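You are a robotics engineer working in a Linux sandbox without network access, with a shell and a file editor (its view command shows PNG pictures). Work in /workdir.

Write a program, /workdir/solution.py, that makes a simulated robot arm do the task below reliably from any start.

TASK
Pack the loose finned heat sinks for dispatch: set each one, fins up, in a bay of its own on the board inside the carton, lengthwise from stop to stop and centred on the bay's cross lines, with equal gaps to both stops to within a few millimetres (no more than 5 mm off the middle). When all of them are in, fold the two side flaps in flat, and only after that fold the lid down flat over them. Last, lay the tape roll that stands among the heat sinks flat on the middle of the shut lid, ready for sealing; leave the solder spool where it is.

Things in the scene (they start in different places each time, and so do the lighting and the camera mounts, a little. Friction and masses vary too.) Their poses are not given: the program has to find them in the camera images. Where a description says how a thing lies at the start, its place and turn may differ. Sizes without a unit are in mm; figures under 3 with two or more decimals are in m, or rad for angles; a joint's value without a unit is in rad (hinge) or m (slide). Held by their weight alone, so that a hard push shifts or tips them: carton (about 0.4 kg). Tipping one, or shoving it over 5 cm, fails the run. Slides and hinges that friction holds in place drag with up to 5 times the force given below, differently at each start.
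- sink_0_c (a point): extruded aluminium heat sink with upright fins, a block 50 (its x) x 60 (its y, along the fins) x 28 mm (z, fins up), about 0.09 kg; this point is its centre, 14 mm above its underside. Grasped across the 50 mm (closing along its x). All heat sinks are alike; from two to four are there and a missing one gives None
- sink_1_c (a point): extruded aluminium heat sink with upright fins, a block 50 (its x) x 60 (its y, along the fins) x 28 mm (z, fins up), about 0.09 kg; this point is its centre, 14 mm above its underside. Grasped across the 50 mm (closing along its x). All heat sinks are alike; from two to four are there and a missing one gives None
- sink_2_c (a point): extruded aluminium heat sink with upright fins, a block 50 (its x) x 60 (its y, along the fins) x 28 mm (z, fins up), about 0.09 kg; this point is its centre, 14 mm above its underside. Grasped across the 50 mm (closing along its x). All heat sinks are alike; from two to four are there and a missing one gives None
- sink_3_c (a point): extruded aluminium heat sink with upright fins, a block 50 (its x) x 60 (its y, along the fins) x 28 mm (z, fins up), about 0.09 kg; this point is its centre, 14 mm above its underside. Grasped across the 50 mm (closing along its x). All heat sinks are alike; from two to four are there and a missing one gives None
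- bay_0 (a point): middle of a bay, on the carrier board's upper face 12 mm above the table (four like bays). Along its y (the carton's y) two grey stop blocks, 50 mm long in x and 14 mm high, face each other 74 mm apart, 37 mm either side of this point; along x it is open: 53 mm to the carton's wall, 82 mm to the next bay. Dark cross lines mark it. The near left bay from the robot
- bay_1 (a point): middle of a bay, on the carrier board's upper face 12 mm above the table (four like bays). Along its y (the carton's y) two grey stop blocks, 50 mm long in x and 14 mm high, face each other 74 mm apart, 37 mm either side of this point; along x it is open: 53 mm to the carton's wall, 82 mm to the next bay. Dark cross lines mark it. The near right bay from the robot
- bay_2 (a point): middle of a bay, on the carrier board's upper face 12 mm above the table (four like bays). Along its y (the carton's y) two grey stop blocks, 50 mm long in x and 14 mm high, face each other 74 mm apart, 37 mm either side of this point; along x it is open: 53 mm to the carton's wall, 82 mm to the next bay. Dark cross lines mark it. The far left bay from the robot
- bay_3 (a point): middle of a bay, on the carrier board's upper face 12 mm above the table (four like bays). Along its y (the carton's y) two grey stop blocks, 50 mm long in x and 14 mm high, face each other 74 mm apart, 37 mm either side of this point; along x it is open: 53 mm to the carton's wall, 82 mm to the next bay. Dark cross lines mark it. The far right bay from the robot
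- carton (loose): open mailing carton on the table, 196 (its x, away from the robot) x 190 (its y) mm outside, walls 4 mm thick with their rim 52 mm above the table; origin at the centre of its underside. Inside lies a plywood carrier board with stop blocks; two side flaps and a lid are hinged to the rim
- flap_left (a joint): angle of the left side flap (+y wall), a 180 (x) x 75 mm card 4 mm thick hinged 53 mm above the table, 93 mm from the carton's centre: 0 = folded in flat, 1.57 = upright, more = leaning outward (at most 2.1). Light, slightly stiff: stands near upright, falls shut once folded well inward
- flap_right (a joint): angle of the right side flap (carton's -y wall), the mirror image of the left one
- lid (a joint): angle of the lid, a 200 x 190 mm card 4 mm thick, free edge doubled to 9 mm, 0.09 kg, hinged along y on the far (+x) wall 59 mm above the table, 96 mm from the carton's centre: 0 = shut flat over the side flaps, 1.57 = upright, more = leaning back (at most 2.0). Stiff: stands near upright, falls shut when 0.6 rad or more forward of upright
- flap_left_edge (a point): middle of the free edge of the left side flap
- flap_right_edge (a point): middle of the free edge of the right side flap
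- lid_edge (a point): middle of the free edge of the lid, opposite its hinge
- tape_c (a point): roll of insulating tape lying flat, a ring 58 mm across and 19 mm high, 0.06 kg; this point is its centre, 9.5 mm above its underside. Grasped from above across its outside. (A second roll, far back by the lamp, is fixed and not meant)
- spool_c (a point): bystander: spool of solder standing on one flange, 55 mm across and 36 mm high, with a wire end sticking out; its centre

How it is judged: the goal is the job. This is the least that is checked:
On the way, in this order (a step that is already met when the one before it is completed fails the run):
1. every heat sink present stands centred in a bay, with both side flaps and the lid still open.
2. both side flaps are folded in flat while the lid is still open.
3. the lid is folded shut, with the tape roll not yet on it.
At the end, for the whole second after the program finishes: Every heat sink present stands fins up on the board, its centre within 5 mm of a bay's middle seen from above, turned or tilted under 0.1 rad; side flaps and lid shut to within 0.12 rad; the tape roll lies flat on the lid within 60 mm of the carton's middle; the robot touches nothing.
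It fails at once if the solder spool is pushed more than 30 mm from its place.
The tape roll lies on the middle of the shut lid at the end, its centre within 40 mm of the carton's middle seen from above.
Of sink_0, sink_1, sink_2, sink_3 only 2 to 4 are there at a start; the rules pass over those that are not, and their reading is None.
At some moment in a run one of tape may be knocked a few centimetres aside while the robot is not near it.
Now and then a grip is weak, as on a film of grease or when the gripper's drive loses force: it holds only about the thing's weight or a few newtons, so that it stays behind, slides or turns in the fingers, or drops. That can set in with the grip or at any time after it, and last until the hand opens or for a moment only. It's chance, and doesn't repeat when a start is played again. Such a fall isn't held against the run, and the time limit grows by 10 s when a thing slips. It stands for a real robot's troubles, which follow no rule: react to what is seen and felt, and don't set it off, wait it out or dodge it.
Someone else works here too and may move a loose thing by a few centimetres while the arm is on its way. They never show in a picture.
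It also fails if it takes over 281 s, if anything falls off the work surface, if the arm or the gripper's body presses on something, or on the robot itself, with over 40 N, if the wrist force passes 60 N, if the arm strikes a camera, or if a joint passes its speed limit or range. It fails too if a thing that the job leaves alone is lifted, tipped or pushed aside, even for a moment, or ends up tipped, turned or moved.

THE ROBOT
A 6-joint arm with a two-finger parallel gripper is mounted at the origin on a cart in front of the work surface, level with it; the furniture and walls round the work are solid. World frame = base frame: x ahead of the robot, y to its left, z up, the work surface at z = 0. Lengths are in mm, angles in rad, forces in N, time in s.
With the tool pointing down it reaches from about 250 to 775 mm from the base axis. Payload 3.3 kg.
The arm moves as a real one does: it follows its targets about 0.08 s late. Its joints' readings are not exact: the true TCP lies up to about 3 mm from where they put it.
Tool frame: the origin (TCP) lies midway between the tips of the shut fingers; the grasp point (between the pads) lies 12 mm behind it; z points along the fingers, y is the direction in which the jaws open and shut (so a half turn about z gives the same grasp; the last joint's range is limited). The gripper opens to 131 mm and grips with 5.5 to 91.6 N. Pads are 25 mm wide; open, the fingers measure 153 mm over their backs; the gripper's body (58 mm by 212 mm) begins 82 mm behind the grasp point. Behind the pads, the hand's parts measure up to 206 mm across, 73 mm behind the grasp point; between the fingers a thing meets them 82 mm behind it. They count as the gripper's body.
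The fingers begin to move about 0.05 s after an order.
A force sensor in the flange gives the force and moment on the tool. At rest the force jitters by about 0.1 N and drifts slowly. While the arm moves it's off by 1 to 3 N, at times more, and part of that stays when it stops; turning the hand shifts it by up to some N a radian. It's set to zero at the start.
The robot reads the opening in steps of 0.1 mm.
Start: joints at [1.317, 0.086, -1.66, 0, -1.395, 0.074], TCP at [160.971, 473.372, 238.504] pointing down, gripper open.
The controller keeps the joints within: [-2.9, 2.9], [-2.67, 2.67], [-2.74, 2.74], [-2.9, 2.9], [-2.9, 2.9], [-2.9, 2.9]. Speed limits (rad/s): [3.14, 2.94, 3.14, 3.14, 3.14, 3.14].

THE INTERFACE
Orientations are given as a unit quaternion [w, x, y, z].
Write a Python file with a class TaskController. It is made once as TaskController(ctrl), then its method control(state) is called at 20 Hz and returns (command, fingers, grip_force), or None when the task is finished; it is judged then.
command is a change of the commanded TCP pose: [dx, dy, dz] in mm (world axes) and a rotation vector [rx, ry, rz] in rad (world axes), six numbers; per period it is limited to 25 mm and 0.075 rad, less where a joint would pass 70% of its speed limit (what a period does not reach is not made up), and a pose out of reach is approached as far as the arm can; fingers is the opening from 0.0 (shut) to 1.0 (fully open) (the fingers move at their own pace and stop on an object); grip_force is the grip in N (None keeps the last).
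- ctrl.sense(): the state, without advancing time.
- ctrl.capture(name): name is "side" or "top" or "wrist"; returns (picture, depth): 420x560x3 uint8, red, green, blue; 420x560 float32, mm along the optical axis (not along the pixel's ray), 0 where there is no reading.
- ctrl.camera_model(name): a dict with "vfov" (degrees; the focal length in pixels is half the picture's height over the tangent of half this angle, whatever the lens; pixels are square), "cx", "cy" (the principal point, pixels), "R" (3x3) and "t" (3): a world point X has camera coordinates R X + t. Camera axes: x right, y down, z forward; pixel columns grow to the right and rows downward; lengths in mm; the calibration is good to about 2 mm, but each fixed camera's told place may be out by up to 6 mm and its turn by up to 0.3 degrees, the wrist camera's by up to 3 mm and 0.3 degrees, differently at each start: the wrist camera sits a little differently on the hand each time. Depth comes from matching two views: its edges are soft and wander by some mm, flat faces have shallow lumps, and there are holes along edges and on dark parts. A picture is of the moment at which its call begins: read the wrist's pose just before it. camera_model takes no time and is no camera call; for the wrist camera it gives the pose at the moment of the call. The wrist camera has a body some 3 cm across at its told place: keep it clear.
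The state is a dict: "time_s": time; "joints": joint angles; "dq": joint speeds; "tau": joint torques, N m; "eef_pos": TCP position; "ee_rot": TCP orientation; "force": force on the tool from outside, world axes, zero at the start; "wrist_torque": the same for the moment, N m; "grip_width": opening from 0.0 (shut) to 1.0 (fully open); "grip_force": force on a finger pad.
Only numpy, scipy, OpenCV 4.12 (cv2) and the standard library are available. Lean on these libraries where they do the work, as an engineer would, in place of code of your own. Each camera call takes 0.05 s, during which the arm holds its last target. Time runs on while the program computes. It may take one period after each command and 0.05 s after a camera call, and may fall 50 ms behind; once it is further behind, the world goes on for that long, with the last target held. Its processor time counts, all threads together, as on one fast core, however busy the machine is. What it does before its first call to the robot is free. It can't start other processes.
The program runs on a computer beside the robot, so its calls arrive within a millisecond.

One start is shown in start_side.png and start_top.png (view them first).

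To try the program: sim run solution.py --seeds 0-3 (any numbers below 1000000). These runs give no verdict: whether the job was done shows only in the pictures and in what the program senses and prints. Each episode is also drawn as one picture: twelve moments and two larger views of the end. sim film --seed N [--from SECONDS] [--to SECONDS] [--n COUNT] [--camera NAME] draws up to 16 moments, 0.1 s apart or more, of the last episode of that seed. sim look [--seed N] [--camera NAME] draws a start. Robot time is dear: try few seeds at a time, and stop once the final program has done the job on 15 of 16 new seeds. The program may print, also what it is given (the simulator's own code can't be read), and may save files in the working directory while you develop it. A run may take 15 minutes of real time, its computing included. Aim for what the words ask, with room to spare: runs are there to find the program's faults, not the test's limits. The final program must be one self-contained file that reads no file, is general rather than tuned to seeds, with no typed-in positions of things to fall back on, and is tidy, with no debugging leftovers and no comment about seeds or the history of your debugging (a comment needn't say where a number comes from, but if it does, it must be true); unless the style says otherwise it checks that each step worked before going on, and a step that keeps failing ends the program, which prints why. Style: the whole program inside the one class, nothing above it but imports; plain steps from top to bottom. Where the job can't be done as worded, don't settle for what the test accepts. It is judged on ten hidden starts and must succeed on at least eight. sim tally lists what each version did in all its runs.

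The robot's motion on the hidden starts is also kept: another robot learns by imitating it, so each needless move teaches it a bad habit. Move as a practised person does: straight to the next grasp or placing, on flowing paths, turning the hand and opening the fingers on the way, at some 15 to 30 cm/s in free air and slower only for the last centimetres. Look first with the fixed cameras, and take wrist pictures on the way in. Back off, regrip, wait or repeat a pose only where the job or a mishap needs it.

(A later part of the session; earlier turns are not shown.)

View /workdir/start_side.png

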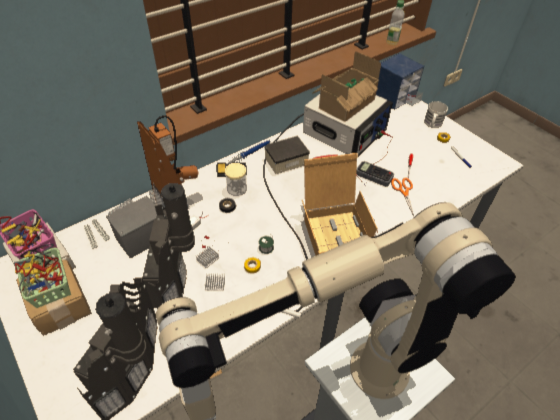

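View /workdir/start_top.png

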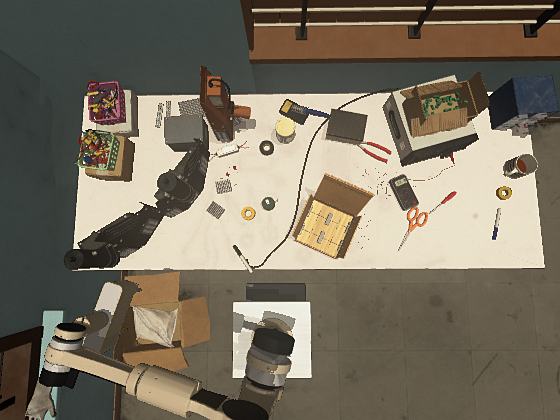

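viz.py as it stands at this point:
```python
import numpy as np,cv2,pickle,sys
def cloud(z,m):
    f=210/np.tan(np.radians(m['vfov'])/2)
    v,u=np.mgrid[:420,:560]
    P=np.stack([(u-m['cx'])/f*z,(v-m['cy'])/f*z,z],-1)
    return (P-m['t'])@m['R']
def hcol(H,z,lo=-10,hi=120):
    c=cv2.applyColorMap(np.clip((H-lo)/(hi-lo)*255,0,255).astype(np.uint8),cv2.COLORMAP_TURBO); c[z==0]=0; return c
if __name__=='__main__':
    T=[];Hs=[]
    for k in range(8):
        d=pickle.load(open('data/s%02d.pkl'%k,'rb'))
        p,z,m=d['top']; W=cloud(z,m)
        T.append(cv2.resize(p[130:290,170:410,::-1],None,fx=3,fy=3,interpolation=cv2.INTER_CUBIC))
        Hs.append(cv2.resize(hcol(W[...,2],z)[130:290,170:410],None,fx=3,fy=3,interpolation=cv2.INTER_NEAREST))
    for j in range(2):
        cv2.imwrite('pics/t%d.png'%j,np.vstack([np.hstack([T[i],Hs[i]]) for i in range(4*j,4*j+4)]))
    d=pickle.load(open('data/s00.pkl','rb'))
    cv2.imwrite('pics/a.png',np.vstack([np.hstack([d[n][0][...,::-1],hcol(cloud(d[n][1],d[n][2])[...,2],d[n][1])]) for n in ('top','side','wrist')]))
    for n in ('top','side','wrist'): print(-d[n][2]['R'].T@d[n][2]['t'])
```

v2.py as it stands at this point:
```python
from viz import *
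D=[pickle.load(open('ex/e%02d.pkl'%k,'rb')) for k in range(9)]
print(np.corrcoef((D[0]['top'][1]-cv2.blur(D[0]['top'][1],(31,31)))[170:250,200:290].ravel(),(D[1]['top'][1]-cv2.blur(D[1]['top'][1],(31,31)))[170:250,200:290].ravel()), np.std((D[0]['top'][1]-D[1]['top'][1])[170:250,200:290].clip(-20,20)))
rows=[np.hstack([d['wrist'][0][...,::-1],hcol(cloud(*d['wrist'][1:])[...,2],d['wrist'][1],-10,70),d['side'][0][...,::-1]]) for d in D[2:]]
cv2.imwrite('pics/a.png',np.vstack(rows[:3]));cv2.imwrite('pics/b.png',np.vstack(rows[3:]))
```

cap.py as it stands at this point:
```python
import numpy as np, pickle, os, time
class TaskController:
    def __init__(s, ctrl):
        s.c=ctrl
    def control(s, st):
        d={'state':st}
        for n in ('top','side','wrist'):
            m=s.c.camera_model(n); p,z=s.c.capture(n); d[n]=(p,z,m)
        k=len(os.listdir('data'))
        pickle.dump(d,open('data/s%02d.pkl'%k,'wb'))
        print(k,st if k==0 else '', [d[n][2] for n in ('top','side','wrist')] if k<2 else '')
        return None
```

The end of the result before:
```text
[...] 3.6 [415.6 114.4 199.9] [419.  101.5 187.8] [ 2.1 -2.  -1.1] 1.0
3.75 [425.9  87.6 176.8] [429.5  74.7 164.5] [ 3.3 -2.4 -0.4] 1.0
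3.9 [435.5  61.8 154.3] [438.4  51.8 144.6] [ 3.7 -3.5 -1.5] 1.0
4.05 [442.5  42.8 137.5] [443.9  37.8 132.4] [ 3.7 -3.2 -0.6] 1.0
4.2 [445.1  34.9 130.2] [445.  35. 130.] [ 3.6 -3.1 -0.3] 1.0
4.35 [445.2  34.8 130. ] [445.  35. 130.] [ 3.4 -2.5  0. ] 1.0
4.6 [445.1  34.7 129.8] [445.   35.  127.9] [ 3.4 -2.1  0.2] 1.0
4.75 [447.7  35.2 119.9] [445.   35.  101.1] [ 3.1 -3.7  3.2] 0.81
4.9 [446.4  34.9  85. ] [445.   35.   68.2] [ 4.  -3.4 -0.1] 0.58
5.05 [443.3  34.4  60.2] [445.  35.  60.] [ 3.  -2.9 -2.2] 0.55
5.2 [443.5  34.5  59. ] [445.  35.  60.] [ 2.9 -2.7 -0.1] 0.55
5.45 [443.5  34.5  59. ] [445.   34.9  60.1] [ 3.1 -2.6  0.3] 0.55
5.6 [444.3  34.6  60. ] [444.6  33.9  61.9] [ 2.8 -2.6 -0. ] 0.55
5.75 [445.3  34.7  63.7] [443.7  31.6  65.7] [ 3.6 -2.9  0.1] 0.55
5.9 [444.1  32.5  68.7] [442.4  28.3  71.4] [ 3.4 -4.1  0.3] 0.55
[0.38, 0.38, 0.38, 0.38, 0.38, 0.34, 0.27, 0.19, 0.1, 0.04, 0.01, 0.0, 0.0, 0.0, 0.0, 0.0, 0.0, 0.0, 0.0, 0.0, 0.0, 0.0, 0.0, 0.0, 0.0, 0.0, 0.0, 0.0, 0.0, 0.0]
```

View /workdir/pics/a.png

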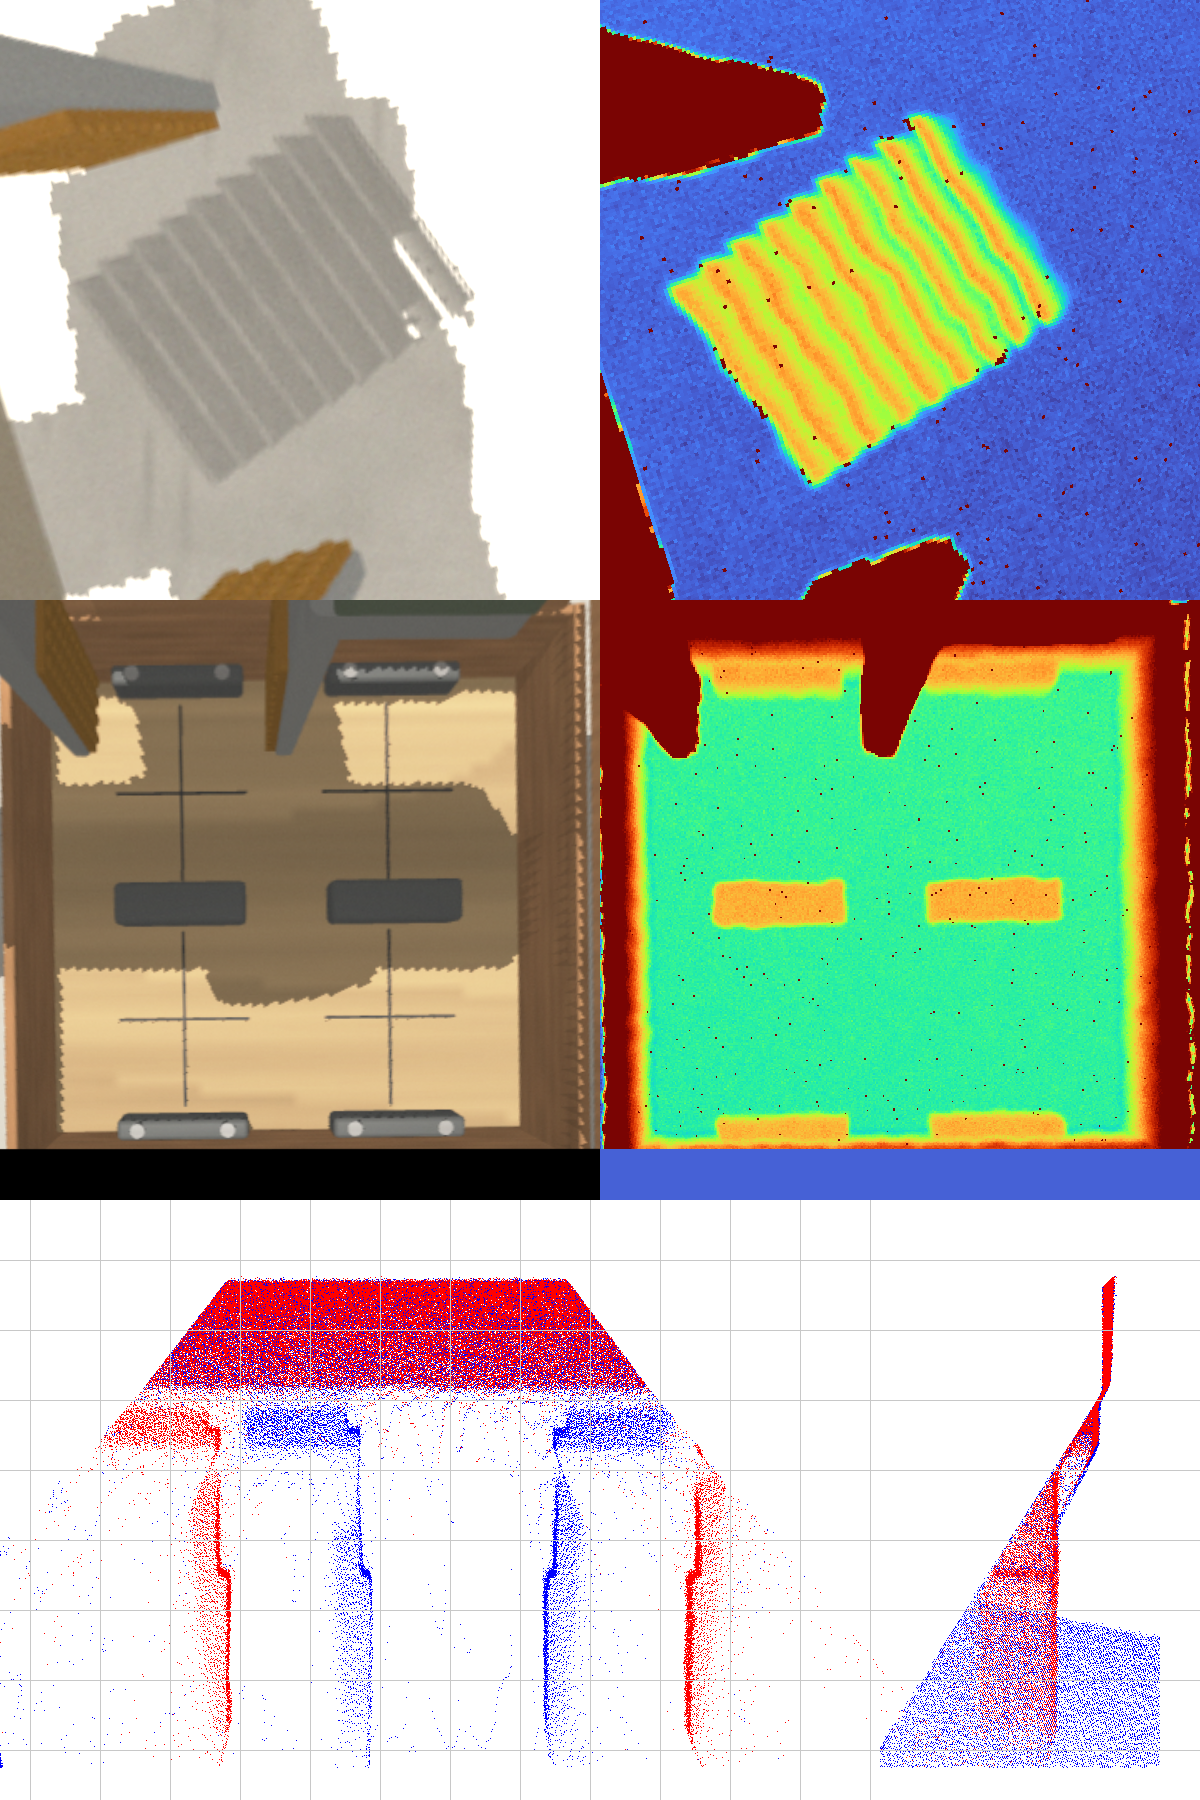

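```bash
cd /workdir; time sim look --seed 10 --camera top; for s in $(seq 11 33); do sim look --seed $s --camera top >/dev/null; done; ls pics; python3 -c "
import cv2,glob
print(cv2.imread(sorted(glob.glob('pics/look*'))[0]).shape)"
```

```text
picture: /workdir/pics/look_1.png
a.png
b.png
film_9_0.png
look_1.png
look_10.png
look_11.png
look_12.png
look_13.png
look_14.png
look_15.png
look_16.png
look_17.png
look_18.png
look_19.png
look_2.png
look_20.png
look_21.png
look_22.png
look_23.png
look_24.png
look_3.png
look_4.png
look_5.png
look_6.png
look_7.png
look_8.png
look_9.png
t0.png
t1.png
(420, 560, 3)

real	0m26.582s
user	0m0.034s
sys	0m0.016s
```

```bash
cd /workdir; python3 -c "
import cv2,numpy as np
I=[cv2.resize(cv2.imread('pics/look_%d.png'%i)[135:285,160:400],None,fx=2,fy=2,interpolation=2) for i in range(1,25)]
cv2.imwrite('pics/a.png',np.vstack([np.hstack(I[i:i+4]) for i in range(0,24,4)]))
"
cat > v4.py <<'E'
from viz import *
im=np.full((900,1800,3),255,np.uint8)
P=[]
for k in range(8):
    d=pickle.load(open('data/s%02d.pkl'%k,'rb'))
    p,z,m=d['top'];W=cloud(z,m); ok=cv2.erode((z>0).astype('u1'),np.ones((3,3)))>0
    P.append(W[ok])
P=np.vstack(P);P=P[(P[:,0]>280)&(P[:,0]<800)&(P[:,1]>100)&(P[:,1]<650)&(P[:,2]>50)]
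for j,(lo,hi) in enumerate(((50,130),(130,220),(220,600))):
    for v in range(100,651,50): cv2.line(im,(600*j+650-v,0),(600*j+650-v,900),(200,200,200));cv2.putText(im,str(v),(600*j+650-v,15),0,.4,(0,0,0))
    for v in range(250,801,50): cv2.line(im,(600*j,850-v),(600*j+580,850-v),(200,200,200));cv2.putText(im,str(v),(600*j,850-v),0,.4,(0,0,0))
    for q in P[(P[:,2]>lo)&(P[:,2]<hi)]: cv2.circle(im,(int(600*j+650-q[1]),int(850-q[0])),0,(0,0,200))
cv2.imwrite('pics/b.png',im[:650])
E
python3 v4.py
```

View /workdir/pics/a.png

View /workdir/pics/b.png

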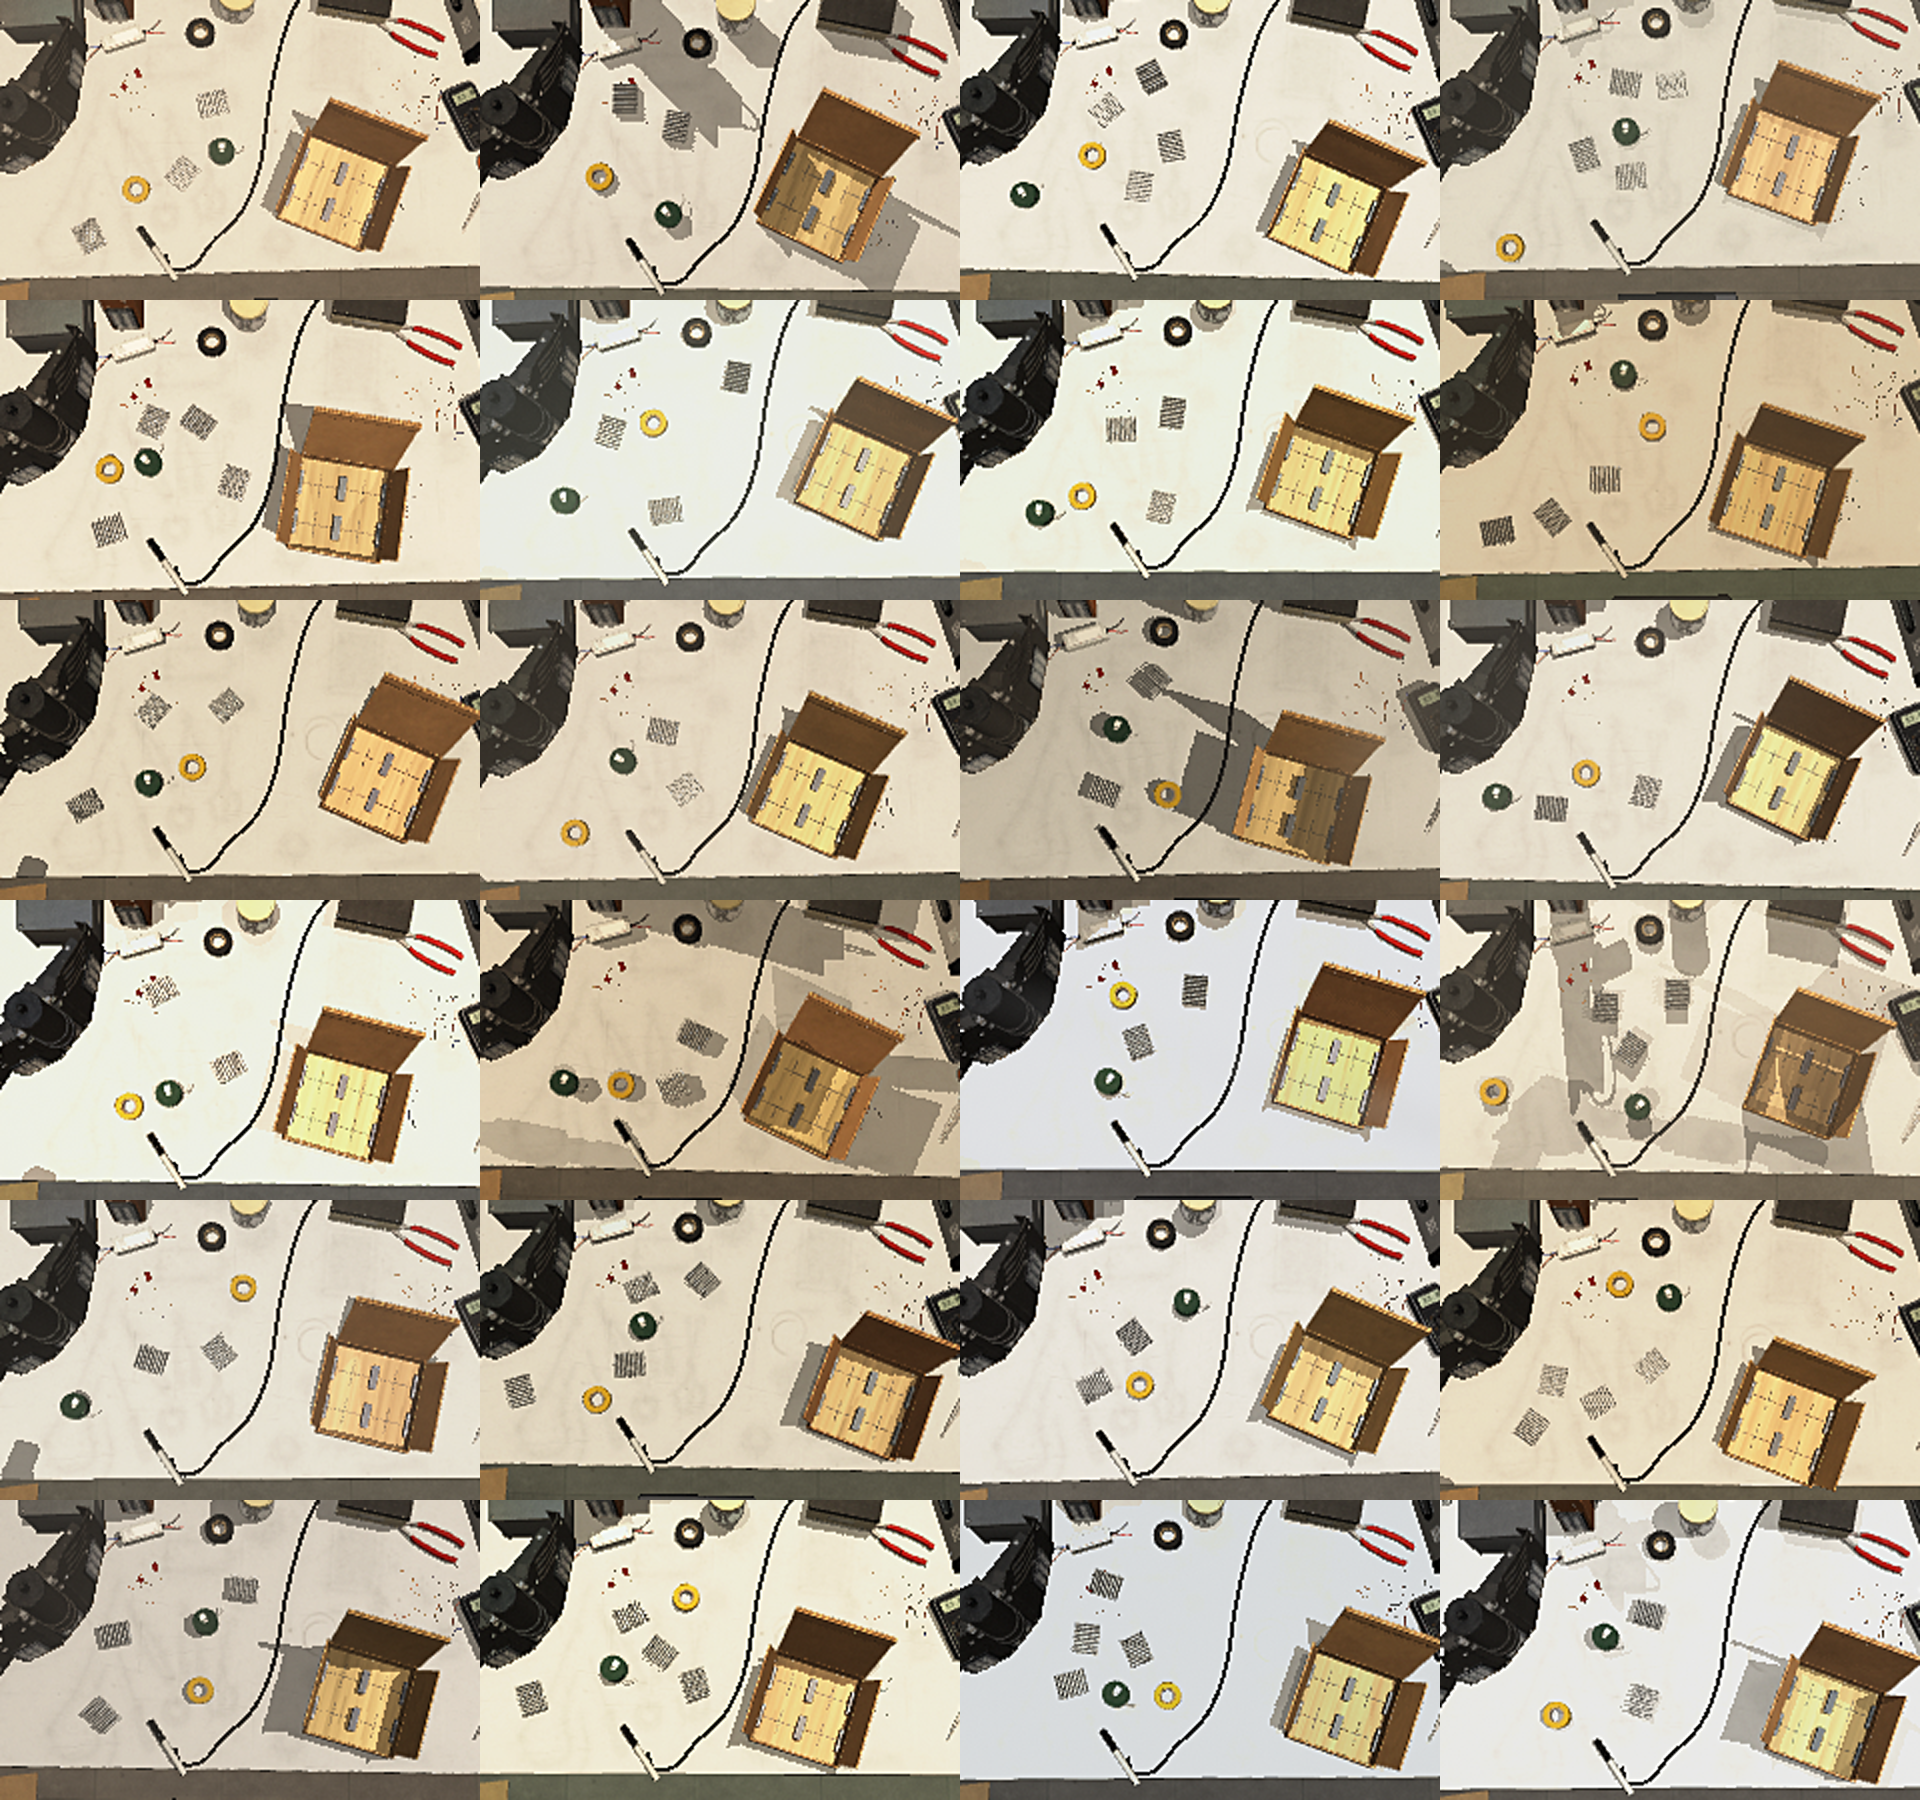

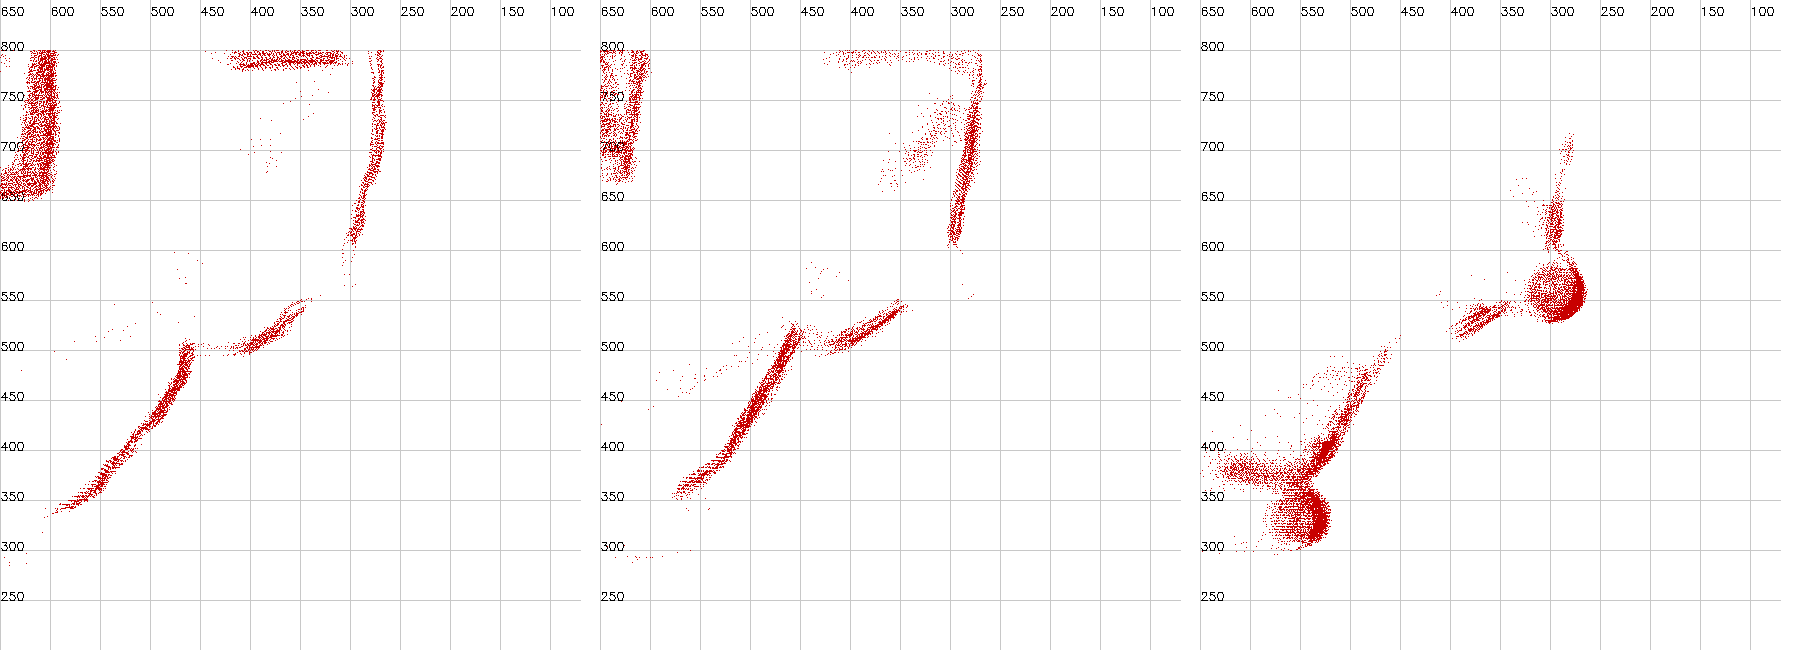

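```bash
cd /workdir; rm pics/look_*; cat > v5.py <<'E'
from viz import *
L=pickle.load(open('ex/log.pkl','rb'))
q=np.array([s['joints'] for s,p in L]);P=np.array([s['eef_pos'] for s,p in L])
r=P[:,0]*np.cos(q[:,0])+P[:,1]*np.sin(q[:,0]); t=-P[:,0]*np.sin(q[:,0])+P[:,1]*np.cos(q[:,0]);print(t.mean(),t.std())
from scipy.optimize import least_squares
def f(x):
    a=q[:,1];b=a-q[:,2];c=b-q[:,4]
    return np.r_[x[0]*np.sin(a)+x[1]*np.sin(b)+x[2]*np.sin(c)+x[4]*np.cos(b)+x[5]-r, x[3]+x[0]*np.cos(a)+x[1]*np.cos(b)+x[2]*np.cos(c)-x[4]*np.sin(b)-P[:,2]]
o=least_squares(f,[400,400,300,200,0,0]);print(o.x.round(1),o.fun.std())
out=[]
for k in range(8):
    d=pickle.load(open('data/s%02d.pkl'%k,'rb'))
    p,z,m=d['top'];W=cloud(z,m);H=W[...,2]
    ok=(z>0)&(abs(H)<15)&(W[...,0]>280)&(np.hypot(W[...,0],W[...,1])<850)
    A=np.c_[W[ok][:,:2],np.ones(ok.sum())];c=np.linalg.lstsq(A,H[ok],rcond=None)[0]
    for i in range(2):
        g=abs(A@c-H[ok])<7;c=np.linalg.lstsq(A[g],H[ok][g],rcond=None)[0]
    H=H-W[...,0]*c[0]-W[...,1]*c[1]-c[2];print(c.round(3))
    w=(z>0).astype('f4');Hs=cv2.GaussianBlur((H*w).astype('f4'),(0,0),1.3)/np.maximum(cv2.GaussianBlur(w,(0,0),1.3),1e-3)
    out.append(cv2.resize(hcol(Hs,z+1,-5,25)[140:280,175:305],None,fx=3.5,fy=3.5,interpolation=0))
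cv2.imwrite('pics/a.png',np.vstack([np.hstack(out[:4]),np.hstack(out[4:])]))
E
python3 v5.py
```

View /workdir/pics/a.png

```text
-37.08676847867721 0.2072826503482497
[391.8 472.2 348.  278.6  -0.    0. ] 0.022612403159450102
[-0.002 -0.001  0.254]
[3.000e-03 2.000e-03 2.108e+00]
[-1.000e-03 -3.000e-03 -2.257e+00]
[-1.000e-03  3.000e-03  3.156e+00]
[ 1.000e-03 -2.000e-03  5.926e+00]
[-1.000e-03 -0.000e+00  4.205e+00]
[ 1.000e-03 -0.000e+00 -1.856e+00]
[ 7.000e-03  0.000e+00 -7.045e+00]
```

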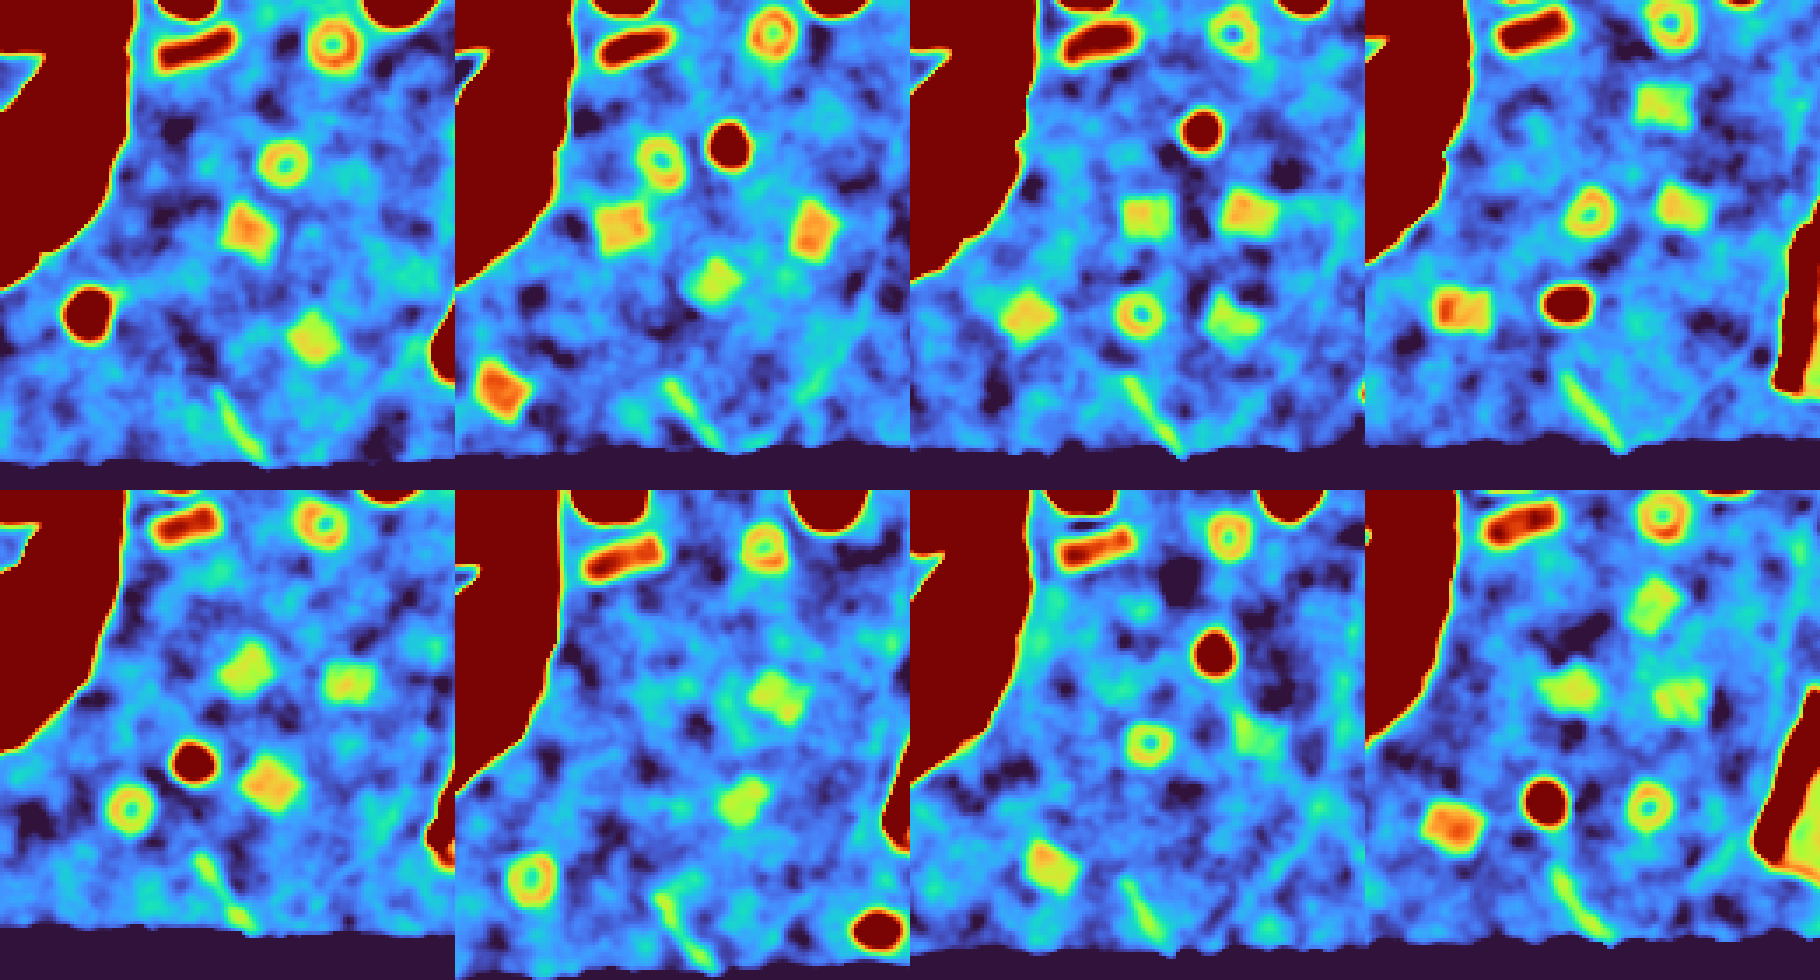

